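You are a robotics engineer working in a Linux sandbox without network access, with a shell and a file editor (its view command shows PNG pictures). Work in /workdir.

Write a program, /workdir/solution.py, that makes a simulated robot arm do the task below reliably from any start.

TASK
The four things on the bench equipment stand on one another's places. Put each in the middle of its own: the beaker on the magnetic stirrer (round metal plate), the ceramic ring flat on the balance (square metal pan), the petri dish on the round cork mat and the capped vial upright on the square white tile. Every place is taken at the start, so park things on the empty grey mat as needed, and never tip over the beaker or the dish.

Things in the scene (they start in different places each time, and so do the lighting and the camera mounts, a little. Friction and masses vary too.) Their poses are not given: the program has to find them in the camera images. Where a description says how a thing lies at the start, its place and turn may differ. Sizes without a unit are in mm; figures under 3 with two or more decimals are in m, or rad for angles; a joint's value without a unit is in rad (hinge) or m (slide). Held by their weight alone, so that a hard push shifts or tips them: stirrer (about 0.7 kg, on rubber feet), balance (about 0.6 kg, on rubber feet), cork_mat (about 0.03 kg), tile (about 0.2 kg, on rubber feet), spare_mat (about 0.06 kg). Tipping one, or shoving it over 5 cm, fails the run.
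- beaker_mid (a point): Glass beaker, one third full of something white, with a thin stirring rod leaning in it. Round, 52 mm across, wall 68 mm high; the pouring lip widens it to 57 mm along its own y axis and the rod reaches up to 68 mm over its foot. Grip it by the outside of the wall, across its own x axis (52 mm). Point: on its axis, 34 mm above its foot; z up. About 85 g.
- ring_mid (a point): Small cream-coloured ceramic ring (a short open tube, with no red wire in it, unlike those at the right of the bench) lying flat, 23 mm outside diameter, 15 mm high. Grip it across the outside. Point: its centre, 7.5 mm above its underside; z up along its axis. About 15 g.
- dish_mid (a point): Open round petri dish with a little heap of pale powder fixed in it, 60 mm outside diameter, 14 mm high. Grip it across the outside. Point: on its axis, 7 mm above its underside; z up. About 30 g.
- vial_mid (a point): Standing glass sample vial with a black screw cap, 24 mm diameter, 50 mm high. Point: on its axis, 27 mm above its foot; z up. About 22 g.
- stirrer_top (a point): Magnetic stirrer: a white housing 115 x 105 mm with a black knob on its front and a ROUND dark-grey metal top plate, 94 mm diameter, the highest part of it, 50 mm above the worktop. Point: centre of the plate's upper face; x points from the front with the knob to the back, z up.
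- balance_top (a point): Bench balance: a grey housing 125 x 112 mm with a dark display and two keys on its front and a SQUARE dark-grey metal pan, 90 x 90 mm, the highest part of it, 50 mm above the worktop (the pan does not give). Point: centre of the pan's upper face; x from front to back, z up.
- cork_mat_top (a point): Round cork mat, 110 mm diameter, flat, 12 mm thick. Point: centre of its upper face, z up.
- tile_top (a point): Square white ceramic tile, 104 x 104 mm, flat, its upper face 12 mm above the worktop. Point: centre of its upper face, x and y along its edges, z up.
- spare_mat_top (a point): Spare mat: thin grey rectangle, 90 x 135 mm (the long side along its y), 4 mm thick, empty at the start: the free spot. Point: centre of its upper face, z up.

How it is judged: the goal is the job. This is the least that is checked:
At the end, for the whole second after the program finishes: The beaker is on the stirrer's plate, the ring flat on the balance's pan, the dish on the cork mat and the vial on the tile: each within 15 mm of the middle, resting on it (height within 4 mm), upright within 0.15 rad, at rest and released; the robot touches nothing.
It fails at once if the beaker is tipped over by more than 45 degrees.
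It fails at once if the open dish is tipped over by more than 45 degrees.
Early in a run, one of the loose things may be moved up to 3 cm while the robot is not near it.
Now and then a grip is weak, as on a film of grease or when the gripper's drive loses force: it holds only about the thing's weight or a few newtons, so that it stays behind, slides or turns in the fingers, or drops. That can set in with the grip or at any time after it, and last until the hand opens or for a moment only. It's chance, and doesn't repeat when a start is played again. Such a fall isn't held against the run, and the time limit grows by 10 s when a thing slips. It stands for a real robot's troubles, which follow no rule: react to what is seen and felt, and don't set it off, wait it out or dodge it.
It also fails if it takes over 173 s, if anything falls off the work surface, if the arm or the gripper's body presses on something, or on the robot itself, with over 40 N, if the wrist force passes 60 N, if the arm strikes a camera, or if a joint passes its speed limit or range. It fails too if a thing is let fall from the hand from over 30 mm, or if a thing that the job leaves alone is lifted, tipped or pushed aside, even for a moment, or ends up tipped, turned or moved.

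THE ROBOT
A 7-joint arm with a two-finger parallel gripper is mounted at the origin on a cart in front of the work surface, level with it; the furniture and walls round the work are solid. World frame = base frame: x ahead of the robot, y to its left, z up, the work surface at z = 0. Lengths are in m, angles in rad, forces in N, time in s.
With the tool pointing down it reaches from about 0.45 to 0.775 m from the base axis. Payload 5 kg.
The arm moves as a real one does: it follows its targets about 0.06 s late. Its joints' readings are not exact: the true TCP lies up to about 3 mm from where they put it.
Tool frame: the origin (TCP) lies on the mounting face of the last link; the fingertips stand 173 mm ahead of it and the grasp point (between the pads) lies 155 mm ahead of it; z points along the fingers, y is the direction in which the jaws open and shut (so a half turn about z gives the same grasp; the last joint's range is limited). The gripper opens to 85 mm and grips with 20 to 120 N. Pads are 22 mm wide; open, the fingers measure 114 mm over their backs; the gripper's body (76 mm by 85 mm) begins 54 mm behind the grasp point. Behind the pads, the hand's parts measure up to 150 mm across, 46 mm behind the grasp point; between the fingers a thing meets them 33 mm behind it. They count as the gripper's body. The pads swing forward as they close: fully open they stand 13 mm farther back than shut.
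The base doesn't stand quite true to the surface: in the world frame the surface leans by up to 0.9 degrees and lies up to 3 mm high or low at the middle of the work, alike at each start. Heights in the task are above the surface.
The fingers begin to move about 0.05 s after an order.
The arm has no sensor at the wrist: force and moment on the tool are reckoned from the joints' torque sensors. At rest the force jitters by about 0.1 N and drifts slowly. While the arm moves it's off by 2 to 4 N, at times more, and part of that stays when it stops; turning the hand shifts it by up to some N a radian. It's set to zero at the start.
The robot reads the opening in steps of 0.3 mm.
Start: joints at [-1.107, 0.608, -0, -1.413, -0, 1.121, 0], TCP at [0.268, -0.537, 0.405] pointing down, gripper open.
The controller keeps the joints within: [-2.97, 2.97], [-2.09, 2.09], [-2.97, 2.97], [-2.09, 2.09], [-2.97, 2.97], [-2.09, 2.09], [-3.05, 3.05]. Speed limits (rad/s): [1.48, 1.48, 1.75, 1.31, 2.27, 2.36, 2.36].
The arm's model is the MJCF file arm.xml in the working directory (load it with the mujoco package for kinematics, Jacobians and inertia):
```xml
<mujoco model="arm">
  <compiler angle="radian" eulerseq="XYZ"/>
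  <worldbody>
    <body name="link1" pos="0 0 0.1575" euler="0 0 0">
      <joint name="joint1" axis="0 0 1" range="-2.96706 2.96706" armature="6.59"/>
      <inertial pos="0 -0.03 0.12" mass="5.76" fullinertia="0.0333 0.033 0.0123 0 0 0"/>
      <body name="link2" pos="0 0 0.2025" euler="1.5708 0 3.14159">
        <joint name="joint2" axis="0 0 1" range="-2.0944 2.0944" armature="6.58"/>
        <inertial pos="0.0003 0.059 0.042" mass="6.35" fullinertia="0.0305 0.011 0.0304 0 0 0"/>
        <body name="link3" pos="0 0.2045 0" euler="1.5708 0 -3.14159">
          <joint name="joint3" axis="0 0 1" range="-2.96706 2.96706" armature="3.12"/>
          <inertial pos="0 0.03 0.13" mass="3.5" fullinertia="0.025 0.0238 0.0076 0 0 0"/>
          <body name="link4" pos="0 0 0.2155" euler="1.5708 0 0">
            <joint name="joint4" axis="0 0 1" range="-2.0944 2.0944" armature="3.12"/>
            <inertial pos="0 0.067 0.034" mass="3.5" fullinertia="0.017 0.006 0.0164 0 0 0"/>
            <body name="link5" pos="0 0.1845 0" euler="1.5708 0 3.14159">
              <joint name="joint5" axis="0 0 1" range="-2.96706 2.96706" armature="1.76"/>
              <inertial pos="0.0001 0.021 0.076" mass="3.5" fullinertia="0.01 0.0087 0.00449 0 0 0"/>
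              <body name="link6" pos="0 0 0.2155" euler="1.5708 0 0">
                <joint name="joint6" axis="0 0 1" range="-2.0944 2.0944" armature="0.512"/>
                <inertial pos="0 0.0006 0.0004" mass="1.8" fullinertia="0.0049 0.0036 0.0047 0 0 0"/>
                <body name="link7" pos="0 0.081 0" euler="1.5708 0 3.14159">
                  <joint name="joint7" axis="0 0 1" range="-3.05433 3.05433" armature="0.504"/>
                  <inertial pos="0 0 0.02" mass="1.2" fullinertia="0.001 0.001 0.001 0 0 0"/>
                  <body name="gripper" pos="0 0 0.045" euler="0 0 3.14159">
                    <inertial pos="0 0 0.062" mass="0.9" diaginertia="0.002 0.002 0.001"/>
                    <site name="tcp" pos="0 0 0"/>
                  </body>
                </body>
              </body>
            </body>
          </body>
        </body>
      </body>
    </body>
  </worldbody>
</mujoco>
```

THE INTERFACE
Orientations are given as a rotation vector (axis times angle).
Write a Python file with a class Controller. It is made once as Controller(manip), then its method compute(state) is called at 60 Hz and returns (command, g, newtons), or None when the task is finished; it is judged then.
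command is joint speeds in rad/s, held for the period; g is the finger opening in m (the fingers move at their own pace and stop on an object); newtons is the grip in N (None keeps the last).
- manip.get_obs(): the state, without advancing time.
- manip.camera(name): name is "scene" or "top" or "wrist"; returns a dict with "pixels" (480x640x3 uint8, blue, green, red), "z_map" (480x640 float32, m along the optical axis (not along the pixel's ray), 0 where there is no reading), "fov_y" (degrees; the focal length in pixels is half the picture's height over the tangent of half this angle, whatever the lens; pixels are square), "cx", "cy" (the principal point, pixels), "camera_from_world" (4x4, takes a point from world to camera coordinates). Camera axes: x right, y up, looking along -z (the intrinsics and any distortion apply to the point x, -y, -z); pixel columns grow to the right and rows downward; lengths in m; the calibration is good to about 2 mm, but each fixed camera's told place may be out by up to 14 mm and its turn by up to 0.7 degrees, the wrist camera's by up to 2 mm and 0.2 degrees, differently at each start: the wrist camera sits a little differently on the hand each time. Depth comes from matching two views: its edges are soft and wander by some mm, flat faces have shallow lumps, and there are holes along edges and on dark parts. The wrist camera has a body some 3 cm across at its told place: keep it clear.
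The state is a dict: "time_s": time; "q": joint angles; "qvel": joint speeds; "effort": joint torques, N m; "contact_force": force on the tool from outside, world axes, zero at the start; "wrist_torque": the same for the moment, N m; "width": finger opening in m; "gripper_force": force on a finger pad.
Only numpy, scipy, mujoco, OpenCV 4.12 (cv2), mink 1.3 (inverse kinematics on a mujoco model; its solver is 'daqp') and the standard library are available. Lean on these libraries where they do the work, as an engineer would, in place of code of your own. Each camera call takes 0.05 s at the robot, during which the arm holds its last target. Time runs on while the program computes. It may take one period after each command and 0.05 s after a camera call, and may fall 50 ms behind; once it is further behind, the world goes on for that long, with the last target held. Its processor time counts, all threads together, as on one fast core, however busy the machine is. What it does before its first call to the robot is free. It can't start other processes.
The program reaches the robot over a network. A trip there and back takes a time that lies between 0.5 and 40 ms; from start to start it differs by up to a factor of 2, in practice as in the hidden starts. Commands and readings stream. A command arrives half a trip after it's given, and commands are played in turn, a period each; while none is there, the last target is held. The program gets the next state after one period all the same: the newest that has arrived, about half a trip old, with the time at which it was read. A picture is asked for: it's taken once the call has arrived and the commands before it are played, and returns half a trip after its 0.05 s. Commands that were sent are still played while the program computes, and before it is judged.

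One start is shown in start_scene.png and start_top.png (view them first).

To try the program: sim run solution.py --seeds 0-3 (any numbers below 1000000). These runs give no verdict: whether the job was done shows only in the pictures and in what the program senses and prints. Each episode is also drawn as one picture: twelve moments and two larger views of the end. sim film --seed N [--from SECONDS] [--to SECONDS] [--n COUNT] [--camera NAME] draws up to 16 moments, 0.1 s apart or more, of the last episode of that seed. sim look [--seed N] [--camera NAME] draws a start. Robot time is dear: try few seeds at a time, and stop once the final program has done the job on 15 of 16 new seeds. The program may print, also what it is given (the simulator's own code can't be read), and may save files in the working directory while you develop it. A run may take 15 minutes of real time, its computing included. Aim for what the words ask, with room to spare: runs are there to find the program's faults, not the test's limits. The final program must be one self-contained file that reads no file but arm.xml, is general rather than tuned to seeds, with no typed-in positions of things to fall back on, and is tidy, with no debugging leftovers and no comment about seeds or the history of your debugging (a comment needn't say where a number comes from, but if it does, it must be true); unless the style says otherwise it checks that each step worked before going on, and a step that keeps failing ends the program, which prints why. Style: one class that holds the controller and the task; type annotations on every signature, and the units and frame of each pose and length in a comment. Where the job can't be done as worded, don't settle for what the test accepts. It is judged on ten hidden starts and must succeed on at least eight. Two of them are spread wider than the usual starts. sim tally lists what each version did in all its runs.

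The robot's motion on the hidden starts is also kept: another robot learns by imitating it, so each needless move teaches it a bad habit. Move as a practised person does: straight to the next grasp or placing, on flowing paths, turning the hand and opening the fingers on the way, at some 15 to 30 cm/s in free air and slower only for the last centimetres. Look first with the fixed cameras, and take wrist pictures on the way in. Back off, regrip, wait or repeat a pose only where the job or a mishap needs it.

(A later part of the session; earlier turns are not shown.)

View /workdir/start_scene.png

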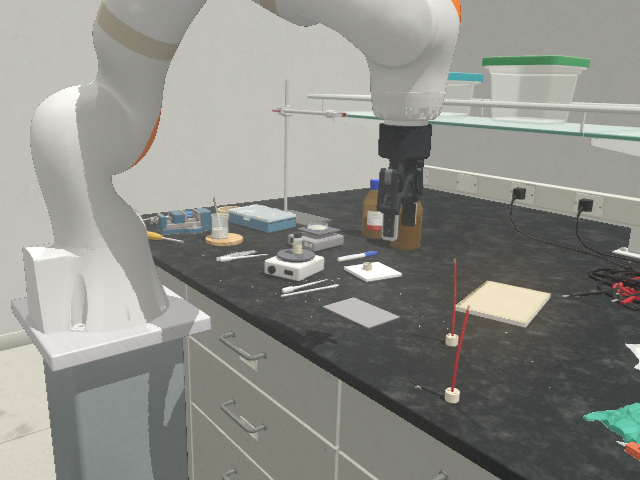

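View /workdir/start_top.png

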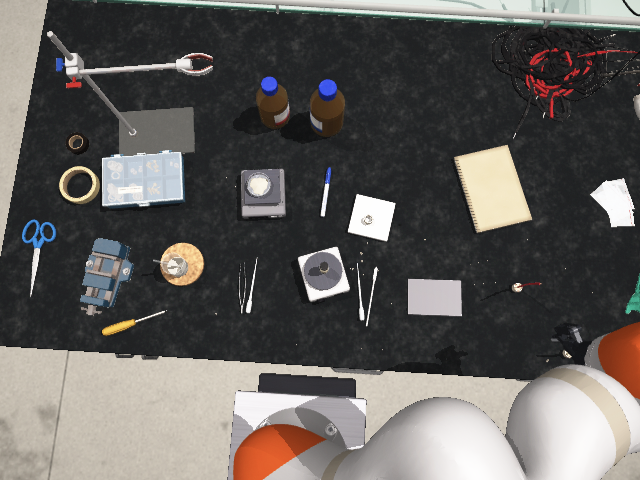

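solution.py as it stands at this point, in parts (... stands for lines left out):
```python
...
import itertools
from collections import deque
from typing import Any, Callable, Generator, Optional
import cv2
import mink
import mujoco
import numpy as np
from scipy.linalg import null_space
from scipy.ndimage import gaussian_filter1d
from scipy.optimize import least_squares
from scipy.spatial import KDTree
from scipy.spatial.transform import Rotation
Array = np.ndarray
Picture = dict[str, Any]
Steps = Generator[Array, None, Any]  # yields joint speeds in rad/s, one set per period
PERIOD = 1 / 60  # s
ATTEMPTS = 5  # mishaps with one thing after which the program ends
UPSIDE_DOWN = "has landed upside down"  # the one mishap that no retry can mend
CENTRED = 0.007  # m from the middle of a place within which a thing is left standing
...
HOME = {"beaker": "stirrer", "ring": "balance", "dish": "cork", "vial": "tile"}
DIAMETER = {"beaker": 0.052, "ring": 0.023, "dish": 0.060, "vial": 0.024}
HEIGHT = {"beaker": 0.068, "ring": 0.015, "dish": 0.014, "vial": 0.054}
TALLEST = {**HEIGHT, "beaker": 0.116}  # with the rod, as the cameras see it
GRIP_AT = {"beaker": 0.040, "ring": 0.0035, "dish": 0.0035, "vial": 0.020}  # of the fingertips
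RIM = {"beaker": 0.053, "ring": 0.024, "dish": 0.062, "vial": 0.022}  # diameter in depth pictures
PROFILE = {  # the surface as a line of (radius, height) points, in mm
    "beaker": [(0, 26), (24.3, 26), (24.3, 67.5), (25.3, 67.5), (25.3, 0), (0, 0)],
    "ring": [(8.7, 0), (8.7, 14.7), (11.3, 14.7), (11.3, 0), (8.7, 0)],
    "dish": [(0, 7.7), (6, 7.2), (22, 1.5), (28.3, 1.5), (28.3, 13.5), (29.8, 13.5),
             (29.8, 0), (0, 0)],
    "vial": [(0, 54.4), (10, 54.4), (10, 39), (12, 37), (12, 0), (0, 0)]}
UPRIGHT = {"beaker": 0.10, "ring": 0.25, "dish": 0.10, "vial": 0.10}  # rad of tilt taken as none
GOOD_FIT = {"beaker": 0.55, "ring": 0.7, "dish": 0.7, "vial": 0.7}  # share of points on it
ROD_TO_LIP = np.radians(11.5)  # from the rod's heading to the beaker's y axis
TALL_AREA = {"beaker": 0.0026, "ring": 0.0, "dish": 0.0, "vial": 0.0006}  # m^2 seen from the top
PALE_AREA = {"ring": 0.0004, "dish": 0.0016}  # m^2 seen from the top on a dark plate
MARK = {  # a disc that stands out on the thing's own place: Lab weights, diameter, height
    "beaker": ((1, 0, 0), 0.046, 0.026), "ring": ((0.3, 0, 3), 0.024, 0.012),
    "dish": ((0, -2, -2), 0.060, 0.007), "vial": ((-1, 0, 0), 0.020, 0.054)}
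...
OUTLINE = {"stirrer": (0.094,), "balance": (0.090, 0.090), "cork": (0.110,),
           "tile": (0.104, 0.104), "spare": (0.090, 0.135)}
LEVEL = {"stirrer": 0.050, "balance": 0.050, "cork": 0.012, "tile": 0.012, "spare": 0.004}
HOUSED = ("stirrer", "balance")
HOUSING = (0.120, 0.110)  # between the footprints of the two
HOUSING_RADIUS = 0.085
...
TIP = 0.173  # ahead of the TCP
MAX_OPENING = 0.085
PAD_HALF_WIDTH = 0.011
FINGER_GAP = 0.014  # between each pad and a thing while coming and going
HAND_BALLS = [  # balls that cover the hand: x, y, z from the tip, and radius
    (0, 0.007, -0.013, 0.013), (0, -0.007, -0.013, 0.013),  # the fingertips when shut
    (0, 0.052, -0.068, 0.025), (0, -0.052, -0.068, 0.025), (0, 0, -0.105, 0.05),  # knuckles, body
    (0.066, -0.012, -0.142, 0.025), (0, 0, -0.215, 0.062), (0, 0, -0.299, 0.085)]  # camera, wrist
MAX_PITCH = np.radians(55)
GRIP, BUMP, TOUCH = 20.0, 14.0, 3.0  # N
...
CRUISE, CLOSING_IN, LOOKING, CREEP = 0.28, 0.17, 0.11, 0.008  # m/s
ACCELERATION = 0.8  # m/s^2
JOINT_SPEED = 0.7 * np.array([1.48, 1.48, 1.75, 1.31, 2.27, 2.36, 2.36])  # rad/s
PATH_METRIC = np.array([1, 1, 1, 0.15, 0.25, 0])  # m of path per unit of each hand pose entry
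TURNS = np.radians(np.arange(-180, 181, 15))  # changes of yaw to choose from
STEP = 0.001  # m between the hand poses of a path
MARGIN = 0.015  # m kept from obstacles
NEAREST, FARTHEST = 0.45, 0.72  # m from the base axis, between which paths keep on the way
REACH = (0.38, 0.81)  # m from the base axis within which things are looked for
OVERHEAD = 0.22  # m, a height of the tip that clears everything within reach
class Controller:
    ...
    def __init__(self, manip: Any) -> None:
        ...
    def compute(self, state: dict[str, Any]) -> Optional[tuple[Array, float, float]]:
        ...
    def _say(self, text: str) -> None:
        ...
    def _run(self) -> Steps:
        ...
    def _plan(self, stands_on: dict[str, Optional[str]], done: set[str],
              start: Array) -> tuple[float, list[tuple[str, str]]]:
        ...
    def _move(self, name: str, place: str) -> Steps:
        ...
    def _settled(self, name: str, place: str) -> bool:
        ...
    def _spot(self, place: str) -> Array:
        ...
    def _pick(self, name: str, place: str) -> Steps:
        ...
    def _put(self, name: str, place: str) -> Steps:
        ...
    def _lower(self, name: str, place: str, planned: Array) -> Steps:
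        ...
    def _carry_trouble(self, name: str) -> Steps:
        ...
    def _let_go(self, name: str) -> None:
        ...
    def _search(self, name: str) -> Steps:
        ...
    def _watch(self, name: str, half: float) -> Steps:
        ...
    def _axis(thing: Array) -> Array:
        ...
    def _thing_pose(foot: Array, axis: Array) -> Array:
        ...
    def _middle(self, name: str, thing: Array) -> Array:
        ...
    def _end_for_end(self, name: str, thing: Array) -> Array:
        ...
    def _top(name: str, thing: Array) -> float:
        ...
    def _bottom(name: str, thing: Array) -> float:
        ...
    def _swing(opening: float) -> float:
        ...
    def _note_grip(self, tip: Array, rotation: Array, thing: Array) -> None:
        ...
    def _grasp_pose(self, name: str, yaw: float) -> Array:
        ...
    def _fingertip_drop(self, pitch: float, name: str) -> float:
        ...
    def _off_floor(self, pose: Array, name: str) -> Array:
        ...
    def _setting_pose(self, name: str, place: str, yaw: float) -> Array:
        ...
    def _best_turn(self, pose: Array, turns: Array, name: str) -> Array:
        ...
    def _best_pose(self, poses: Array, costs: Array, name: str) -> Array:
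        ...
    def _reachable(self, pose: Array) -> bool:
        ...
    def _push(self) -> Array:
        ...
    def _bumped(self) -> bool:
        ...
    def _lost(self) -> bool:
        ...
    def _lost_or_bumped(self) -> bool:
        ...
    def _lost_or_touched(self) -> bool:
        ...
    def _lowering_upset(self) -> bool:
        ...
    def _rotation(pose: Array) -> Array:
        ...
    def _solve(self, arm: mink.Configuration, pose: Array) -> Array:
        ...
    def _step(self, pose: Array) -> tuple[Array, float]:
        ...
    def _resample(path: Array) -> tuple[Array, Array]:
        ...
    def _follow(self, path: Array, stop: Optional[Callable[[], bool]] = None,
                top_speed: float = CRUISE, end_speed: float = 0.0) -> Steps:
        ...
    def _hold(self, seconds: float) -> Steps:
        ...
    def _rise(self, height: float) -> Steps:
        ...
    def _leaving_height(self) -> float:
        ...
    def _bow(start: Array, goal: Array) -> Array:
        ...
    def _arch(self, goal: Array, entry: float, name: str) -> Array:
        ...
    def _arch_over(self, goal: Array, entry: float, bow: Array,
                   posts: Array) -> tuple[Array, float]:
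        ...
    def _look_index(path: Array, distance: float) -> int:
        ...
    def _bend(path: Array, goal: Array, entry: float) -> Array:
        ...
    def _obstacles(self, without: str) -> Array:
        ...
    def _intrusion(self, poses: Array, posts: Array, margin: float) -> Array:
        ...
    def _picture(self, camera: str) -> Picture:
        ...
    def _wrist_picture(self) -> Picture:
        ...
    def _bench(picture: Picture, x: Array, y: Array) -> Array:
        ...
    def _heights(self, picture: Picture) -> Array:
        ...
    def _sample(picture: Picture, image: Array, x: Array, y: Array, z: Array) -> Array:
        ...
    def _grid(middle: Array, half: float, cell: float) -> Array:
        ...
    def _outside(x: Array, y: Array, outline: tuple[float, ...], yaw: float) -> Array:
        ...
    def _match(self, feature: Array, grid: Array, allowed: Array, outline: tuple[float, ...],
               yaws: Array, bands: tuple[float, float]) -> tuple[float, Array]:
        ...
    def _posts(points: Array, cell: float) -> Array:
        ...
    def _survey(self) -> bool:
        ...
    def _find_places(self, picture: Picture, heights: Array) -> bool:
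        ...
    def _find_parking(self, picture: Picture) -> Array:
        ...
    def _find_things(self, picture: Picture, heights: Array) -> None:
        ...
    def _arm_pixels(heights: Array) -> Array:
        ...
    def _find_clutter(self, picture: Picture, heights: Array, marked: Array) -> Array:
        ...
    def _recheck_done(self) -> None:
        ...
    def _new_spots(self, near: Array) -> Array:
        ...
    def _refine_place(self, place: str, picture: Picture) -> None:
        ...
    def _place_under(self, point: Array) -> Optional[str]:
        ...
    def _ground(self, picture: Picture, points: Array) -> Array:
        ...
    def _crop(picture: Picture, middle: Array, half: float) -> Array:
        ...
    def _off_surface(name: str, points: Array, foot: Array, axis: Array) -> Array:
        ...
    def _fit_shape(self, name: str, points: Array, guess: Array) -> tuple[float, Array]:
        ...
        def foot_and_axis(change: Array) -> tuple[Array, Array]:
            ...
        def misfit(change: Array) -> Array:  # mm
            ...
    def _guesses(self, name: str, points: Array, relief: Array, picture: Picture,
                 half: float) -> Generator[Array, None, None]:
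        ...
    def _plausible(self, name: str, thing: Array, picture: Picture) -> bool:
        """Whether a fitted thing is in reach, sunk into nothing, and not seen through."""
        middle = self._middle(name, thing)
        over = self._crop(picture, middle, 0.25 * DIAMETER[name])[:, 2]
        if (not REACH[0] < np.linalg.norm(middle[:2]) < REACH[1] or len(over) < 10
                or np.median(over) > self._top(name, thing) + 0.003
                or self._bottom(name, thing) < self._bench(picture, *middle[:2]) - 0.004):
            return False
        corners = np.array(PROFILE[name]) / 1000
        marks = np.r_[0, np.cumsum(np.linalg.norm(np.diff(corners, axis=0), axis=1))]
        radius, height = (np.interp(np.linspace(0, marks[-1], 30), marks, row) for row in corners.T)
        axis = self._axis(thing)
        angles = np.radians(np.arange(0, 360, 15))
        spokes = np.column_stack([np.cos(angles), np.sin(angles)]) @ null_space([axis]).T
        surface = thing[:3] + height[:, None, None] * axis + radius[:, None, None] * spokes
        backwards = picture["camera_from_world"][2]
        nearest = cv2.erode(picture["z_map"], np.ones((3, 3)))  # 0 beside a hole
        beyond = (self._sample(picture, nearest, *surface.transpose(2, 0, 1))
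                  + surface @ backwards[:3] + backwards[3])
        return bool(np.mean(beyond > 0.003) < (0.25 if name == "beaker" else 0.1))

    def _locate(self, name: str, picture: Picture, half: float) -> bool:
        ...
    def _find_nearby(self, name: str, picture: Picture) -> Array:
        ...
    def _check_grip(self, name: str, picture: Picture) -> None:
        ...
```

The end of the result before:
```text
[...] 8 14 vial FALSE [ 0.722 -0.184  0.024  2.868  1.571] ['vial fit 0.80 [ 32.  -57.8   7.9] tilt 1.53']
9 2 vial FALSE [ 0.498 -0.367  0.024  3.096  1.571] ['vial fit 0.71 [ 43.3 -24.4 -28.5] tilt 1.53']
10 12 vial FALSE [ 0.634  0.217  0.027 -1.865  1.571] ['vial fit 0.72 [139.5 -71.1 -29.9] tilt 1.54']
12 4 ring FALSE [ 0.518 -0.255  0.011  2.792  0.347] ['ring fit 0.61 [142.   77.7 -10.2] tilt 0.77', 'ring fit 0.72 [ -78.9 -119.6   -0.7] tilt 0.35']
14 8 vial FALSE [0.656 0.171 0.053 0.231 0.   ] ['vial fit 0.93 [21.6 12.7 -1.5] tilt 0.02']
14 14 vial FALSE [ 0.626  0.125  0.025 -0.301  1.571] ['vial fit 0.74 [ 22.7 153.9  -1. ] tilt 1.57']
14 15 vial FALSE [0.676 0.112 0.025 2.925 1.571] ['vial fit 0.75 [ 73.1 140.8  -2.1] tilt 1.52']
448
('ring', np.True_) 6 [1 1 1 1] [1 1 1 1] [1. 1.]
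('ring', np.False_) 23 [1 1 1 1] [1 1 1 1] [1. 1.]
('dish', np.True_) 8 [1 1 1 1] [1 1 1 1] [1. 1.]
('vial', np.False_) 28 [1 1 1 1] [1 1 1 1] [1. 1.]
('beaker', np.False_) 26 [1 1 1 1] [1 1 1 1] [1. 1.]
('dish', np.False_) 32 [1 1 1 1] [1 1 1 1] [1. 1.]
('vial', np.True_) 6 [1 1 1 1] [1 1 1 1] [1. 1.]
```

```bash
cd /workdir; sed -i 's/or np.median(over) > self._top/or np.percentile(over, 90) > self._top/' solution.py; OMP_NUM_THREADS=1 python fp.py 6 7 8 9 10 11 12 13 14; wc -l solution.py; awk 'length>100' solution.py | wc -l
```

```text
6 2 ring FALSE [ 0.456 -0.383  0.012  0.464  0.   ] ['ring fit 0.89 [ 14.1  26.9 -45. ] tilt 0.03']
6 11 ring FALSE [ 0.498  0.001  0.009 -0.574  0.   ] ['ring fit 0.56 [130.5 -26.6  -6.9] tilt 0.37', 'ring fit 0.71 [-145.9   99.7    4.4] tilt 0.02']
6 12 dish FALSE [0.431 0.279 0.056 0.021 0.   ] ['dish fit 0.92 [  5.7   9.4 -68.3] tilt 0.02']
8 5 vial FALSE [ 0.691 -0.078  0.025  2.769  1.571] ['vial fit 0.71 [ 157.4 -181.7  -25.7] tilt 1.55']
8 10 vial FALSE [ 0.618 -0.152  0.024  1.279  1.571] ['vial fit 0.71 [  59.7 -144.8    8.1] tilt 1.54']
10 12 vial FALSE [ 0.634  0.217  0.027 -1.865  1.571] ['vial fit 0.72 [139.5 -71.1 -29.9] tilt 1.54']
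12 4 ring FALSE [ 0.518 -0.255  0.011  2.792  0.347] ['ring fit 0.61 [142.   77.7 -10.2] tilt 0.77', 'ring fit 0.72 [ -78.9 -119.6   -0.7] tilt 0.35']
14 8 vial FALSE [0.656 0.171 0.053 0.231 0.   ] ['vial fit 0.93 [21.6 12.7 -1.5] tilt 0.02']
448
('ring', np.True_) 6 [1 1 1 1] [1 1 1 1] [1. 1.]
('ring', np.False_) 23 [1 1 1 1] [1 1 1 1] [1. 1.]
('dish', np.True_) 8 [1 1 1 1] [1 1 1 1] [1. 1.]
('vial', np.False_) 28 [1 1 1 1] [1 1 1 1] [1. 1.]
('beaker', np.False_) 26 [1 1 1 1] [1 1 1 1] [1. 1.]
('dish', np.False_) 32 [1 1 1 1] [1 1 1 1] [1. 1.]
('vial', np.True_) 6 [1 1 1 1] [1 1 1 1] [1. 1.]
1190 solution.py
7
```

```bash
cd /workdir; sed -i 's/"ring": 0.7, "dish": 0.7, "vial": 0.7}/"ring": 0.76, "dish": 0.7, "vial": 0.77}/' solution.py; sed -n 88,470p solution.py
```

```bash
cd /workdir; sed -n '470,720p' solution.py; grep -n "def " solution.py | awk '{print $2,$3}' | sort | uniq -d; awk 'length>100{print NR": "$0}' solution.py
```

```text
STEP = 0.001  # m between the hand poses of a path
MARGIN = 0.015  # m kept from obstacles
NEAREST, FARTHEST = 0.45, 0.72  # m from the base axis, between which paths keep on the way
REACH = (0.38, 0.81)  # m from the base axis within which things are looked for
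OVERHEAD = 0.22  # m, a height of the tip that clears everything within reach


class Controller:
    """Finds the places and the things on them, plans the moves and carries them out."""

    def __init__(self, manip: Any) -> None:
        self.manip = manip
        spec = mujoco.MjSpec.from_file("arm.xml")
        spec.body("gripper").add_site(name="tip", pos=[0, 0, TIP])
        model = spec.compile()
        self.arm = mink.Configuration(model)  # at the commanded joint angles
        self.trial_arm = mink.Configuration(model)
        self.tip_task = mink.FrameTask("tip", "site", position_cost=10.0, orientation_cost=1.0)
        self.elbow_task = mink.PostureTask(model, cost=[0, 0, 0.1, 0, 0, 0, 0])
        self.elbow_task.set_target(np.zeros(7))
        self.limits = [mink.ConfigurationLimit(model, gain=0.5, min_distance_from_limits=0.025)]

        self.state: dict[str, Any] = {}
        self.forces: deque[Array] = deque(maxlen=20)  # the latest readings, world axes
        self.least_grip = 0.0  # N on a pad since the held thing was last seen
        self.pose = np.zeros(6)  # commanded hand pose
        self.speed = 0.0  # m/s along the path
        self.mount = np.eye(4)  # 4x4, wrist camera frame to tool axes at the tip
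        self.held: Optional[str] = None
        self.held_foot = np.zeros(3)  # the held thing's foot from the tip, tool axes
        self.held_axis = np.zeros(3)  # the held thing's axis, tool axes

        self.places: dict[str, Array] = {}
        self.measured: set[str] = set()  # places that the wrist camera has located
        self.parking = np.zeros(2)  # xy from the spare mat's middle to where things are parked
        self.things: dict[str, Array] = {}
        self.stands_on: dict[str, Optional[str]] = {}
        self.done: set[str] = set()  # things seen standing in the middle of their own places
        self.missing: set[str] = set()  # things to look for before they can be gripped
        self.clutter = np.zeros((0, 4))  # obstacles that the job leaves alone
        self.nearby = np.zeros((0, 4))  # obstacles round a thing that has fallen
        self.first_view: Picture = {}  # the top camera's picture of the start
        self.first_places: dict[str, Array] = {}  # the places' poses as the top camera sees them
        self.job = self._run()

    def compute(self, state: dict[str, Any]) -> Optional[tuple[Array, float, float]]:
        self.state = state
        self.forces.append(np.array(state["contact_force"]))
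        self.least_grip = min(self.least_grip, state["gripper_force"])
        command = next(self.job, None)
        if command is None:
            return None
        return command, 0.0 if self.held else float(self.pose[5]), GRIP

    def _say(self, text: str) -> None:
        print(f"{self.state['time_s']:6.2f} s  {text}")

    # ---------------------------------------------------------------- the task

    def _run(self) -> Steps:
        self.arm.update(self.state["q"])
        hand = self.arm.get_transform_frame_to_world("tip", "site").as_matrix()
        self.pose = np.r_[hand[:3, 3], np.arctan2(hand[1, 0], hand[0, 0]), 0, MAX_OPENING]
        if not any(self._survey() for _ in range(ATTEMPTS)):
            self._say("giving up: the top camera does not show all five places")
            return
        mishaps = dict.fromkeys(HOME, 0)
        while moves := self._plan(self.stands_on, self.done, self.pose[:2])[1]:
            name, place = moves[0]
            self._say(f"{name} to {place}")
            while trouble := (yield from self._move(name, place)):
                self._say(f"{name}: {trouble}")
                mishaps[name] += 1
                if mishaps[name] >= ATTEMPTS or trouble == UPSIDE_DOWN:
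                    self._say(f"giving up: the {name} cannot be moved")
                    yield from self._rise(self._leaving_height() + MARGIN)
                    return
            self._recheck_done()
            if place == HOME[name]:
                self.done.add(name)
        yield from self._rise(self._leaving_height() + MARGIN)
        self._say("all four things stand on their own places" if len(self.done) == len(HOME)
                  else "giving up: no place is free")

    def _plan(self, stands_on: dict[str, Optional[str]], done: set[str],
              start: Array) -> tuple[float, list[tuple[str, str]]]:
        """The shortest list of (thing, place) moves from xy `start`, after its length."""
        waiting = [name for name in HOME if name not in done]
        options = [(name, HOME[name]) for name in waiting
                   if all(stands_on[other] != HOME[name] for other in HOME if other != name)]
        if not options and "spare" not in stands_on.values():
            options = [(name, "spare") for name in waiting if stands_on[name]]
        plans = []
        for name, place in options:
            parked = stands_on[name] != self.stands_on[name]
            source = self.places["spare"][:2] if parked else self.things[name][:2]
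            target = self.places[place][:2]
            length, rest = self._plan({**stands_on, name: place},
                                      done | {name} if place == HOME[name] else done, target)
            length += np.linalg.norm(source - start) + np.linalg.norm(target - source)
            plans.append((length, [(name, place), *rest]))
        return min(plans, default=(0.0, []))

    def _move(self, name: str, place: str) -> Steps:
        """Try once to get a thing onto the middle of a place. Returns the trouble, if any."""
        if name in self.missing:
            if not (yield from self._search(name)):
                return "not found within reach"
            if self.things[name][4] > 2.2:
                return UPSIDE_DOWN
            if self._settled(name, place):
                self.missing.remove(name)
                return None
        trouble = None if self.held else (yield from self._pick(name, place))
        self.missing.discard(name)
        if self.held:
            trouble = yield from self._put(name, place)
        if trouble and not self.held:
            self.missing.add(name)
        return trouble

    def _settled(self, name: str, place: str) -> bool:
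        """Whether a thing was last seen upright in the middle of a place."""
        pose = self.things[name]
        return bool(pose[4] == 0 and np.linalg.norm(pose[:3] - self._spot(place)) < CENTRED)

    def _spot(self, place: str) -> Array:
        """The point on a place where a thing's foot belongs."""
        return self.places[place][:3] + np.r_[self.parking * (place == "spare"), 0]

    def _pick(self, name: str, place: str) -> Steps:
        """Go to a thing, locate it on the way in and grip it, unless it is on `place` already."""
        goal = self._grasp_pose(name, self.pose[3])
        entry = self._top(name, self.things[name]) + MARGIN
        path = self._arch(goal, entry, name)
        look = self._look_index(path, entry - goal[2] + (0.11 if name == "beaker" else 0.07))
        if not (yield from self._follow(path[:look + 1], self._bumped, CRUISE, LOOKING)):
            return "bumped on the way to it"
        if not self._locate(name, self._wrist_picture(), 0.06):
            self.speed = 0.0
            return "not where it was"
        if self._settled(name, place):
            self.speed = 0.0
            return None
        goal = self._grasp_pose(name, goal[3])
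        walls = self.nearby[self.nearby[:, 2] > goal[2] + 0.008]
        if self._intrusion(goal[None], walls, -0.004)[0] > 0:
            self.speed = 0.0
            return "no room for the hand"
        path = self._bend(path[look:], goal, self._top(name, self.things[name]) + MARGIN)
        if not (yield from self._follow(path, self._bumped, CLOSING_IN)):
            return "bumped while reaching round it"

        self.held = name
        self._note_grip(self.pose[:3], self._rotation(self.pose), self.things[name])
        widths: deque[float] = deque(maxlen=4)
        for _ in range(round(1.5 / PERIOD)):
            yield from self._hold(PERIOD)
            widths.append(self.state["width"])
            if widths[-1] < self.pose[5] - 0.005 and widths[0] - widths[-1] < 0.0005:
                break
        self.forces.clear()
        self.nearby = np.zeros((0, 4))
        if abs(self.state["width"] - DIAMETER[name]) > 0.006:
            self.held = None
            return f"the fingers shut to {1000 * self.state['width']:.0f} mm"
        return None

    def _put(self, name: str, place: str) -> Steps:
        """Carry the held thing to a place, set it down and see that it stands there."""
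        goal = self._setting_pose(name, place, self.pose[3])
        path = self._arch(goal, goal[2] + 0.012, name)
        room = max(HEIGHT[name] - GRIP_AT[name] + 0.006, 0.025)  # for the thing to have slid down
        high = np.flatnonzero(path[:, 2] >= min(goal[2] + room, path[:, 2].max()))
        look = max(high[-1], len(path) - round(2.5 * room / STEP))
        if not (yield from self._follow(path[:look + 1], self._lost_or_bumped, CRUISE, LOOKING)):
            return (yield from self._carry_trouble(name))

        picture = self._wrist_picture()
        self._refine_place(place, picture)
        self._check_grip(name, picture)
        if not (yield from self._lower(name, place, path[look:])):
            return (yield from self._carry_trouble(name))

        self._let_go(name)
        for _ in range(round(1.0 / PERIOD)):
            yield from self._hold(PERIOD)
            if self.state["width"] > DIAMETER[name] + FINGER_GAP:
                break
        self.forces.clear()
        if not self._locate(name, self._wrist_picture(), 0.03):
            return "not seen after setting it down"
        return None if self._settled(name, place) else "not yet upright in the middle"

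    def _lower(self, name: str, place: str, planned: Array) -> Steps:
        """Correct the rest of a carry and end it by touch. Returns whether the thing is down."""
        above = self._setting_pose(name, place, planned[-1, 3]) + [0, 0, 0.0015, 0, 0, 0]
        if np.linalg.norm((above - planned[-1]) * PATH_METRIC) < 0.012:
            path, speed = self._bend(planned, above, above[2] + 0.004), LOOKING
        else:
            self.speed = 0.0
            path, speed = self._arch(above, above[2] + 0.01, name), CLOSING_IN
        self.least_grip = self.state["gripper_force"]
        if not (yield from self._follow(path, self._lowering_upset, speed, CREEP)):
            if self._lost_or_bumped():
                return not self._lost() and np.linalg.norm(self.pose[:2] - above[:2]) < CENTRED
            # The thing may have slid since the picture, so it may touch down early.
            if not (yield from self._follow(np.array([self.pose, above]), self._lost_or_touched,
                                            3 * CREEP, CREEP)):
                return not self._lost()
        yield from self._follow(np.array([above, above - [0, 0, 0.0045, 0, 0, 0]]),
                                self._lost_or_touched, CREEP)
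        return not self._lost()

    def _carry_trouble(self, name: str) -> Steps:
        """React to a carry that was cut short, and return why it was."""
        if self._lost():
            self._let_go(name)
            return "slipped from the fingers"
        yield from self._rise(self.pose[2] + 0.03)
        return "bumped while carrying it"

    def _let_go(self, name: str) -> None:
        """Open the fingers, and note where the thing was when they last held it."""
        rotation = self._rotation(self.pose)
        self.things[name] = self._thing_pose(self.pose[:3] + rotation @ self.held_foot,
                                             rotation @ self.held_axis)
        self.stands_on[name] = self._place_under(self.things[name])
        self.held = None

    def _search(self, name: str) -> Steps:
        """Look for a thing: under the hand, where the top camera shows a change, behind it."""
        posts = self._obstacles(name)
        under = posts[np.linalg.norm(posts[:, :2] - self.pose[:2], axis=1) < posts[:, 3] + 0.02]
        low = min(np.max(under[:, 2], initial=0) + TALLEST[name] + 0.04, OVERHEAD)
        landed = self.state["time_s"] + 0.4
        yield from self._rise(low)
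        yield from self._hold(landed - self.state["time_s"])
        if (yield from self._watch(name, 0.15)):
            return True
        last = self.things[name].copy()
        behind = last[:2] - 0.1 * np.array([np.cos(self.pose[3]), np.sin(self.pose[3])])
        for spot in [*self._new_spots(last[:2]), behind]:
            self.things[name][:2] = spot
            radius = np.linalg.norm(spot)
            view = np.r_[spot * np.clip(radius, NEAREST, FARTHEST) / radius, OVERHEAD,
                         self.pose[3], 0, MAX_OPENING]
            path = self._arch(self._best_turn(view, TURNS, name), OVERHEAD, name)
            yield from self._follow(path, self._bumped)
            if (yield from self._watch(name, 0.25)):
                return True
        self.things[name] = last
        return False

    def _watch(self, name: str, half: float) -> Steps:
        """Locate a thing within `half` of where it was; if it is not upright, see it come to rest."""
        for _ in range(12):
            before = self.things[name]
            if not self._locate(name, self._wrist_picture(), half):
                return False
            now = self.things[name]
            if now[4] == 0 or np.linalg.norm(self._middle(name, now)
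                                             - self._middle(name, before)) < 0.002:
                break
            yield from self._hold(0.25)
        return True

    # ---------------------------------------------------------------- grasps and set-downs

    @staticmethod
    def _axis(thing: Array) -> Array:
        """The unit vector from a thing's foot to its top."""
        heading, tilt = thing[3:]
        return np.array([np.sin(tilt) * np.cos(heading), np.sin(tilt) * np.sin(heading),
                         np.cos(tilt)])

    @staticmethod
    def _thing_pose(foot: Array, axis: Array) -> Array:
        return np.r_[foot, np.arctan2(axis[1], axis[0]), np.arccos(np.clip(axis[2], -1, 1))]

    def _middle(self, name: str, thing: Array) -> Array:
        return thing[:3] + self._axis(thing) * HEIGHT[name] / 2

    def _end_for_end(self, name: str, thing: Array) -> Array:
        """The same pose with foot and top exchanged, which for the ring is just as good."""
        return self._thing_pose(2 * self._middle(name, thing) - thing[:3], -self._axis(thing))

    @staticmethod
    def _top(name: str, thing: Array) -> float:
        """The z of a thing's highest point."""
        _, _, foot, _, tilt = thing
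        return foot + TALLEST[name] * max(np.cos(tilt), 0) + DIAMETER[name] / 2 * np.sin(tilt)

    @staticmethod
    def _bottom(name: str, thing: Array) -> float:
        """The z of a thing's lowest point."""
        _, _, foot, _, tilt = thing
        return foot + HEIGHT[name] * min(np.cos(tilt), 0) - DIAMETER[name] / 2 * np.sin(tilt)

    @staticmethod
    def _swing(opening: float) -> float:
        """How far the fingertips stand behind the tip at a finger opening."""
        return 0.0572 - float(np.sqrt(0.0575 ** 2 - (opening / 2 - 0.0055) ** 2))

    def _note_grip(self, tip: Array, rotation: Array, thing: Array) -> None:
        """Keep a thing's pose relative to a hand; the pads centre it along the tool's y axis."""
        if self.held == "ring" and self._axis(thing) @ rotation[:, 2] > 0:
            thing = self._end_for_end("ring", thing)
        self.held_foot = (thing[:3] - tip) @ rotation * [1, 0, 1]
        axis = self._axis(thing) @ rotation * [1, 0, 1]
        self.held_axis = axis / np.linalg.norm(axis)

    def _grasp_pose(self, name: str, yaw: float) -> Array:
        """The hand pose in which to shut the fingers on a thing, turned little from `yaw`."""
        thing = self.things[name]
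        heading, tilt = thing[3:]
        opening = min(DIAMETER[name] + 2 * FINGER_GAP, MAX_OPENING)
        swing = self._swing(DIAMETER[name])
        if tilt == 0:
            pose = np.r_[thing[:3] + [0, 0, GRIP_AT[name] - swing], yaw, 0, opening]
            turns = heading - yaw + np.pi * np.arange(-2, 3) if name == "beaker" else TURNS
            return self._off_floor(self._best_turn(pose, turns, name), name)

        # The hand leans towards a tilted thing's top, so that it can turn the thing upright.
        readings = [thing, self._end_for_end(name, thing)] if name == "ring" and tilt > 1.2 else [thing]
        poses, costs = [], []
        for reading, (share, cost) in itertools.product(readings, ((1, 0), (0.7, 1), (0, 4))):
            heading, tilt = reading[3:]
            lean = share * min(tilt, np.pi / 4)
            axis, downhill = self._axis(reading), self._axis(reading + [0, 0, 0, 0, np.pi / 2])
            if tilt - lean > 1.2:
                tip = self._middle(name, reading) + downhill * 0.0085
            else:
                depth = min(DIAMETER[name] / 2 - 0.0025 - PAD_HALF_WIDTH * np.sin(lean), 0.008)
                tip = (reading[:3] + downhill * depth * np.sin(tilt) ** 2
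                       + axis * (GRIP_AT[name] + 0.8 * PAD_HALF_WIDTH * np.sin(tilt - lean)))
            for half_turns in range(-2, 3):
                pose = np.r_[tip, heading + np.pi * half_turns,
                             lean if half_turns % 2 else -lean, opening]
                pose[:3] += swing * self._rotation(pose)[:, 2]
                poses.append(pose)
                costs.append(cost + abs(pose[3] - yaw) / 2)
        return self._off_floor(self._best_pose(np.array(poses), np.array(costs), name), name)

    def _fingertip_drop(self, pitch: float, name: str) -> float:
        """How far the lowest corner of the fingertips is below the tip when shut on a thing."""
        return PAD_HALF_WIDTH * abs(np.sin(pitch)) - self._swing(DIAMETER[name]) * np.cos(pitch)

    def _off_floor(self, pose: Array, name: str) -> Array:
        """A grasp pose, raised a little if the fingertips would meet what lies beside the thing."""
        x, y, _ = np.abs((self.nearby[:, :3] - pose[:3]) @ self._rotation(pose * [1, 1, 1, 1, 0, 1])).T
        under = (x < PAD_HALF_WIDTH + 0.003) & (y < pose[5] / 2 + FINGER_GAP)
        floor = np.max(self.nearby[under, 2], initial=self._bottom(name, self.things[name]))
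        lift = floor + 0.0025 + self._fingertip_drop(pose[4], name) - pose[2]
        return pose + [0, 0, np.clip(lift, 0, 0.006), 0, 0, 0]

    def _setting_pose(self, name: str, place: str, yaw: float) -> Array:
        """The hand pose in which the held thing rests on a place, turned little from `yaw`."""
        upright = np.arctan2(self.held_axis[0], -self.held_axis[2])  # the pitch that stands it up
        pitch = reach_pitch = np.clip(upright, -MAX_PITCH, MAX_PITCH)
        rest, middle = self.held_foot, self._spot(place)
        if abs(upright) > MAX_PITCH + 0.15 and name in ("ring", "vial"):
            # Out of the hand's range: lay it down, pointing so that the next grasp can lean.
            pitch = upright - np.sign(upright) * np.pi / 2
            reach_pitch = -np.sign(upright) * np.pi / 4
            rest = self.held_foot + self.held_axis * HEIGHT[name] / 2
            middle[2] += DIAMETER[name] / 2
        else:
            middle[2] += DIAMETER[name] / 2 * np.sin(abs(upright - pitch))
        opening = min(DIAMETER[name] + 2 * FINGER_GAP, MAX_OPENING)
        pose = self._best_turn(np.r_[middle + [0, 0, GRIP_AT[name]], yaw, reach_pitch, opening],
                               TURNS, name)
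        pose[4] = pitch
        pose[:3] = middle - self._rotation(pose) @ rest
        pose[2] = max(pose[2], self.places[place][2] + self._fingertip_drop(pitch, name) + 0.001)
        return pose

    def _best_turn(self, pose: Array, turns: Array, name: str) -> Array:
        """A hand pose after the best of several changes of its yaw."""
        return self._best_pose(pose + np.outer(turns, [0, 0, 0, 1, 0, 0]), np.abs(turns), name)

    def _best_pose(self, poses: Array, costs: Array, name: str) -> Array:
        """Of the hand poses that the arm can take, a cheap one that is clear of obstacles."""
```

```text
        """Of the hand poses that the arm can take, a cheap one that is clear of obstacles."""
        posts = self._obstacles(name)
        beside = np.linalg.norm(posts[:, :2] - poses[0, :2], axis=1) > posts[:, 3] - 0.02
        posts = np.vstack([posts[beside], self.nearby])
        if len(self.nearby):  # in a tight spot the fingers may open less
            poses = np.vstack([poses, poses - [0, 0, 0, 0, 0, FINGER_GAP]])
            costs = np.r_[costs, costs + 0.5]
        ranked = poses[np.argsort(costs + 150 * self._intrusion(poses, posts, MARGIN))]
        return next(filter(self._reachable, ranked), ranked[0])

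    def _reachable(self, pose: Array) -> bool:
        """Whether the arm gets to a hand pose clear of its limits and with its wrist bent."""
        if abs(pose[3] - np.arctan2(pose[1], pose[0])) > 2.5:  # the last joint's range
            return False
        if abs(pose[4]) < 0.1:
            return True
        self.trial_arm.update(self.arm.q)
        bow = self._bow(self.pose, pose)
        for share in np.minimum(np.linspace(0, 1.2, 25), 1):
            step = self.pose + share * (pose - self.pose) + 4 * share * (1 - share) * bow
            self.trial_arm.integrate_inplace(self._solve(self.trial_arm, step), PERIOD)
            if self.trial_arm.q[5] < 0.25:
                return False
        spare_range = self.arm.model.jnt_range[:, 1] - np.abs(self.trial_arm.q)
        return bool(np.linalg.norm(self.tip_task.compute_error(self.trial_arm)) < 0.003
                    and spare_range.min() > 0.06 and self.trial_arm.q[3] < -0.8)

    # ---------------------------------------------------------------- what is felt

    def _push(self) -> Array:
        """The recent change of the force on the tool, in which the reading's drift drops out."""
        if len(self.forces) < self.forces.maxlen:
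            return np.zeros(3)
        forces = np.array(self.forces)
        return forces[-2:].mean(axis=0) - np.median(forces[:10], axis=0)

    def _bumped(self) -> bool:
        return bool(np.linalg.norm(self._push()) > BUMP)

    def _lost(self) -> bool:
        return self.state["width"] < DIAMETER[self.held] - 0.0075

    def _lost_or_bumped(self) -> bool:
        return self._lost() or self._bumped()

    def _lost_or_touched(self) -> bool:
        lift = np.array(self.forces)[-8:, 2]
        return self._lost() or bool(lift[-1] - np.median(lift) > TOUCH)

    def _lowering_upset(self) -> bool:
        """Whether the thing is lost, has met something, or is held fast after a weak moment."""
        firm_again = self.least_grip < 0.85 * GRIP and self.state["gripper_force"] > 0.95 * GRIP
        return firm_again or self._lost_or_bumped()

    # ---------------------------------------------------------------- motion

    @staticmethod
    def _rotation(pose: Array) -> Array:
        """The matrix from tool axes to world axes, for one hand pose or a row of them."""
        angles = np.stack([pose[..., 4], np.full_like(pose[..., 4], np.pi), pose[..., 3]], axis=-1)
        return Rotation.from_euler("yxz", angles).as_matrix()

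    def _solve(self, arm: mink.Configuration, pose: Array) -> Array:
        """The joint speeds (rad/s) that take an arm to a nearby hand pose in one period."""
        self.tip_task.set_target(mink.SE3.from_rotation_and_translation(
            mink.SO3.from_matrix(self._rotation(pose)), pose[:3]))
        return mink.solve_ik(arm, [self.tip_task, self.elbow_task], PERIOD, "daqp",
                             damping=1e-4, limits=self.limits)

    def _step(self, pose: Array) -> tuple[Array, float]:
        """Command a hand pose. Returns the joint speeds and their share of JOINT_SPEED."""
        self.pose = pose
        command = self._solve(self.arm, pose)
        load = float(np.max(np.abs(command) / JOINT_SPEED))
        command /= max(load / 1.2, 1)
        self.arm.integrate_inplace(command, PERIOD)
        return command, load

    @staticmethod
    def _resample(path: Array) -> tuple[Array, Array]:
        """Hand poses at even steps along a path, and the distance covered at each."""
        marks = np.r_[0, np.cumsum(np.linalg.norm(np.diff(path * PATH_METRIC, axis=0), axis=1))]
        even = np.linspace(0, marks[-1], int(marks[-1] / STEP) + 3)
        return np.column_stack([np.interp(even, marks, entry) for entry in path.T]), even

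    def _follow(self, path: Array, stop: Optional[Callable[[], bool]] = None,
                top_speed: float = CRUISE, end_speed: float = 0.0) -> Steps:
        """Move along hand poses, slowing for bends. Returns False if `stop` cut the move short."""
        path, marks = self._resample(path)
        if marks[-1] < 1e-5:
            return True
        direction = np.gradient(path * PATH_METRIC, marks[1], axis=0)
        curvature = np.linalg.norm(
            gaussian_filter1d(direction, 4, axis=0, order=1, mode="nearest"), axis=1) / marks[1]
        squares = np.minimum(1.5 * ACCELERATION / (curvature + 1e-6), top_speed ** 2)
        squares[-1] = min(squares[-1], end_speed ** 2)
        braking = 2 * ACCELERATION * marks
        squares = np.minimum.accumulate((squares + braking)[::-1])[::-1] - braking
        covered, joint_cap = 0.0, np.inf
        while covered < marks[-1]:
            if stop and stop():
                self.speed = 0.0
                return False
            allowed = np.sqrt(max(np.interp(covered + self.speed * PERIOD / 2, marks, squares), 0))
            self.speed = max(min(self.speed + ACCELERATION * PERIOD, allowed, joint_cap), 0.005)
            covered += self.speed * PERIOD
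            command, load = self._step(np.array([np.interp(covered, marks, row) for row in path.T]))
            joint_cap = self.speed / max(load, 1e-3)
            yield command
        self.speed = min(self.speed, end_speed)
        return True

    def _hold(self, seconds: float) -> Steps:
        for _ in range(round(seconds / PERIOD)):
            yield self._step(self.pose)[0]

    def _rise(self, height: float) -> Steps:
        """Lift the tip straight up to z = `height`, if it is lower."""
        lift = [0, 0, max(height - self.pose[2], 0), 0, 0, 0]
        yield from self._follow(np.array([self.pose, self.pose + lift]))

    def _leaving_height(self) -> float:
        """The z up to which the tip must go straight up before it can curve away."""
        if self.held:
            return self.pose[2] + 0.01
        return max([self.pose[2], *(self._top(name, thing) for name, thing in self.things.items()
                                    if np.linalg.norm(thing[:2] - self.pose[:2]) < 0.05)])

    @staticmethod
    def _bow(start: Array, goal: Array) -> Array:
        """The shift of the hand pose halfway between two others that keeps it off the base."""
        line = np.linspace(start[:2], goal[:2], 21)
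        radii = np.linalg.norm(line, axis=1)
        short = max(min(NEAREST, radii[0], radii[-1]) - radii.min(), 0)
        return np.r_[short * line[10] / radii[10], 0, 0, 0, 0]

    def _arch(self, goal: Array, entry: float, name: str) -> Array:
        """A short clear path up, across and down to `goal`, vertical below z = `entry`."""
        start, posts = self.pose, self._obstacles(name)
        across = goal[:2] - start[:2]
        span = np.linalg.norm(across)
        bow = self._bow(start, goal)
        path, lift = self._arch_over(goal, entry, bow, posts)
        if lift > 0.03 and span > 0.2:  # something tall is in the way: going round may be shorter
            for side in (0.05, -0.05, 0.1, -0.1):
                aside = bow + np.r_[-across[1], across[0], 0, 0, 0, 0] * side / span
                if NEAREST < np.linalg.norm(start[:2] + across / 2 + aside[:2]) < FARTHEST:
                    other, _ = self._arch_over(goal, entry, aside, posts)
                    path = other if len(other) < len(path) else path
        return path

    def _arch_over(self, goal: Array, entry: float, bow: Array,
                   posts: Array) -> tuple[Array, float]:
        """An arch, raised until it clears the obstacles, and by how much it was."""
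        start = self.pose
        span = np.linalg.norm(goal[:2] - start[:2])
        lowest = np.array([self._leaving_height(), entry])  # z where the curving starts and ends
        rises = min(0.04, 0.4 * span) * np.array([lowest[0] > start[2], entry < OVERHEAD])
        if self.held and abs(goal[4] - start[4]) > 0.3:  # room for the thing to swing
            lowest += np.linalg.norm(self.held_foot)
        corner = min(0.12 / max(span, 1e-6), 0.5)  # the share of the span that a curve takes up
        t = np.linspace(0, 1, 25)[:, None]
        bezier = np.hstack([(1 - t) ** 2, 2 * t * (1 - t), t ** 2])
        ends = lowest
        for _ in range(20):
            first, last = np.column_stack([[0, 1], ends + rises])  # [share of the span, z]
            up = bezier @ [[0, ends[0]], first, first + corner * (last - first)]
            down = bezier @ [last + corner * (first - last), last, [1, ends[1]]]
            share, z = np.vstack([[0, start[2]], up, np.linspace(up[-1], down[0], 49)[1:-1],
                                  down, [1, goal[2]]]).T
            path = start + np.outer(share, goal - start) + np.outer(4 * share * (1 - share), bow)
            path[:, 2] = z
            path[:, 5] = np.interp(share, [0.02, 0.3], [start[5], goal[5]])
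            between = np.flatnonzero(np.minimum(share, 1 - share) * span > 0.025)[::2]
            depth = self._intrusion(path[between], posts, MARGIN) if len(between) else np.zeros(1)
            if depth.max() < 0.002:
                break
            worst = share[between[depth.argmax()]]
            lift = np.clip(depth.max(), 0.008, 0.02) * np.array([1 - worst, worst])
            ends = np.maximum(np.minimum(ends + lift, OVERHEAD - rises), ends)
        return self._resample(path)[0], float(np.max(ends - lowest))

    @staticmethod
    def _look_index(path: Array, distance: float) -> int:
        """Where on a path its end is within `distance`, and not hidden behind the fingers."""
        ahead = path[-1, :3] - path[:, :3]
        outward = ahead[:, 0] * np.cos(path[:, 3]) + ahead[:, 1] * np.sin(path[:, 3])
        aside = np.linalg.norm(ahead[:, :2], axis=1)
        return int(np.argmax((aside - ahead[:, 2] < distance) & (outward > -0.008)
                             & (aside <= max(aside[0] / 2, 0.02))))

    @staticmethod
    def _bend(path: Array, goal: Array, entry: float) -> Array:
        """Steer the rest of a path over to a corrected `goal` before it sinks below z = `entry`."""
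        marks = np.r_[0, np.cumsum(np.linalg.norm(np.diff(path[:, :3], axis=0), axis=1))]
        whole = max(marks[-1], 1e-6)
        early = max(whole - (entry - goal[2]), whole / 4)
        spans = [early, early, whole, (early + whole) / 2, early, early]
        t = np.minimum(marks[:, None] / spans, 1)
        bent = np.vstack([path + t * t * (3 - 2 * t) * (goal - path[-1]), goal])
        bent[:, 3] = np.clip(bent[:, 3], *sorted(bent[[0, -1], 3]))  # no turning to and fro
        return bent

    def _obstacles(self, without: str) -> Array:
        """Everything on the bench but one thing."""
        posts = [[*pose[:3], HOUSING_RADIUS if place in HOUSED else 0.06]
                 for place, pose in self.places.items()]
        posts += [[*pose[:2], self._top(name, pose), DIAMETER[name] / 2 + 0.008]
                  for name, pose in self.things.items() if name != without]
        return np.vstack([posts, self.clutter])

    def _intrusion(self, poses: Array, posts: Array, margin: float) -> Array:
        """For each hand pose, how deep obstacles reach into a margin round the hand's parts."""
        balls = np.array(HAND_BALLS)
        centres = np.tile(balls[:, :3], (len(poses), 1, 1))
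        centres[:, :2, 1] += np.outer(poses[:, 5] / 2, [1, -1])
        rotations = self._rotation(poses)
        centres = poses[:, None, :3] + centres @ rotations.transpose(0, 2, 1)
        radii, bottoms = balls[:, 3], centres[..., 2] - balls[:, 3]
        if self.held:
            radius = DIAMETER[self.held] / 2
            foot = poses[:, :3] + rotations @ self.held_foot
            sag = (HEIGHT[self.held] - GRIP_AT[self.held]) / 3  # in case it slides
            sag += radius * np.linalg.norm((rotations @ self.held_axis)[:, :2], axis=1)
            centres = np.concatenate([centres, foot[:, None]], axis=1)
            radii, bottoms = np.r_[radii, radius], np.column_stack([bottoms, foot[:, 2] - sag])
        near = np.all((posts[:, :2] > centres[..., :2].min(axis=(0, 1)) - 0.12)
                      & (posts[:, :2] < centres[..., :2].max(axis=(0, 1)) + 0.12), axis=1)
        x, y, top, radius = posts[near & (posts[:, 2] > bottoms.min() - margin)].T
        apart = np.sqrt((centres[..., :1] - x) ** 2 + (centres[..., 1:2] - y) ** 2)
        depth = np.minimum(radii[:, None] + radius - apart, top - bottoms[..., None]) + margin
        return depth.max(axis=2, initial=0).sum(axis=1)

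    # ---------------------------------------------------------------- pictures

    def _picture(self, camera: str) -> Picture:
        """A picture, to which are added "focal" (pixels), "points" (a world point or NaN for each
        pixel) and "bench" (the worktop as z = bench . [x, y, 1])."""
        picture = dict(self.manip.camera(camera))
        depth = np.where(picture["z_map"] > 0, picture["z_map"], np.float32(np.nan))
        rows, columns = depth.shape
        focal = rows / 2 / np.tan(np.radians(picture["fov_y"]) / 2)
        right = np.float32((np.arange(columns) - picture["cx"]) / focal)
        up = np.float32((picture["cy"] - np.arange(rows)[:, None]) / focal)
        points = cv2.transform(cv2.merge([right * depth, up * depth, -depth]),
                               np.linalg.inv(picture["camera_from_world"])[:3])
        x, y, z = np.float64(points[::8, ::8].reshape(-1, 3).T)
        design, bench = np.column_stack([x, y, np.ones_like(x)]), np.zeros(3)
        for tolerance in (0.03, 0.012, 0.006, 0.004, 0.003, 0.002):
            flat = (np.abs(design @ bench - z) < tolerance) & (np.hypot(x, y) < 0.95)
            bench = np.linalg.lstsq(design[flat], z[flat], rcond=None)[0]
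343:         """Locate a thing within `half` of where it was; if it is not upright, see it come to rest."""
412:         readings = [thing, self._end_for_end(name, thing)] if name == "ring" and tilt > 1.2 else [thing]
438:         x, y, _ = np.abs((self.nearby[:, :3] - pose[:3]) @ self._rotation(pose * [1, 1, 1, 1, 0, 1])).T
977:         self._say(f"  DBG {place} {score:.2f} {np.round(1000*(np.insert(found,2,z)-self.places[place])[:3],1)}")
1113:                 own &= np.linalg.norm(points[:, :2] - pose[:2], axis=1) > DIAMETER[other] / 2 + 0.004
1122:             self._say(f"  DBG {name} fit {score:.2f} {np.round(1000*(fitted-self.things[name])[:3],1)} tilt {fitted[4]:.2f}")
1179:             self._say(f"  DBG grip {name} {score:.2f} {np.round(1000*(fitted-expected)[:3]@rotation,1)} {np.arccos(min(1,self._axis(fitted)@self._axis(expected))):.2f}")
```

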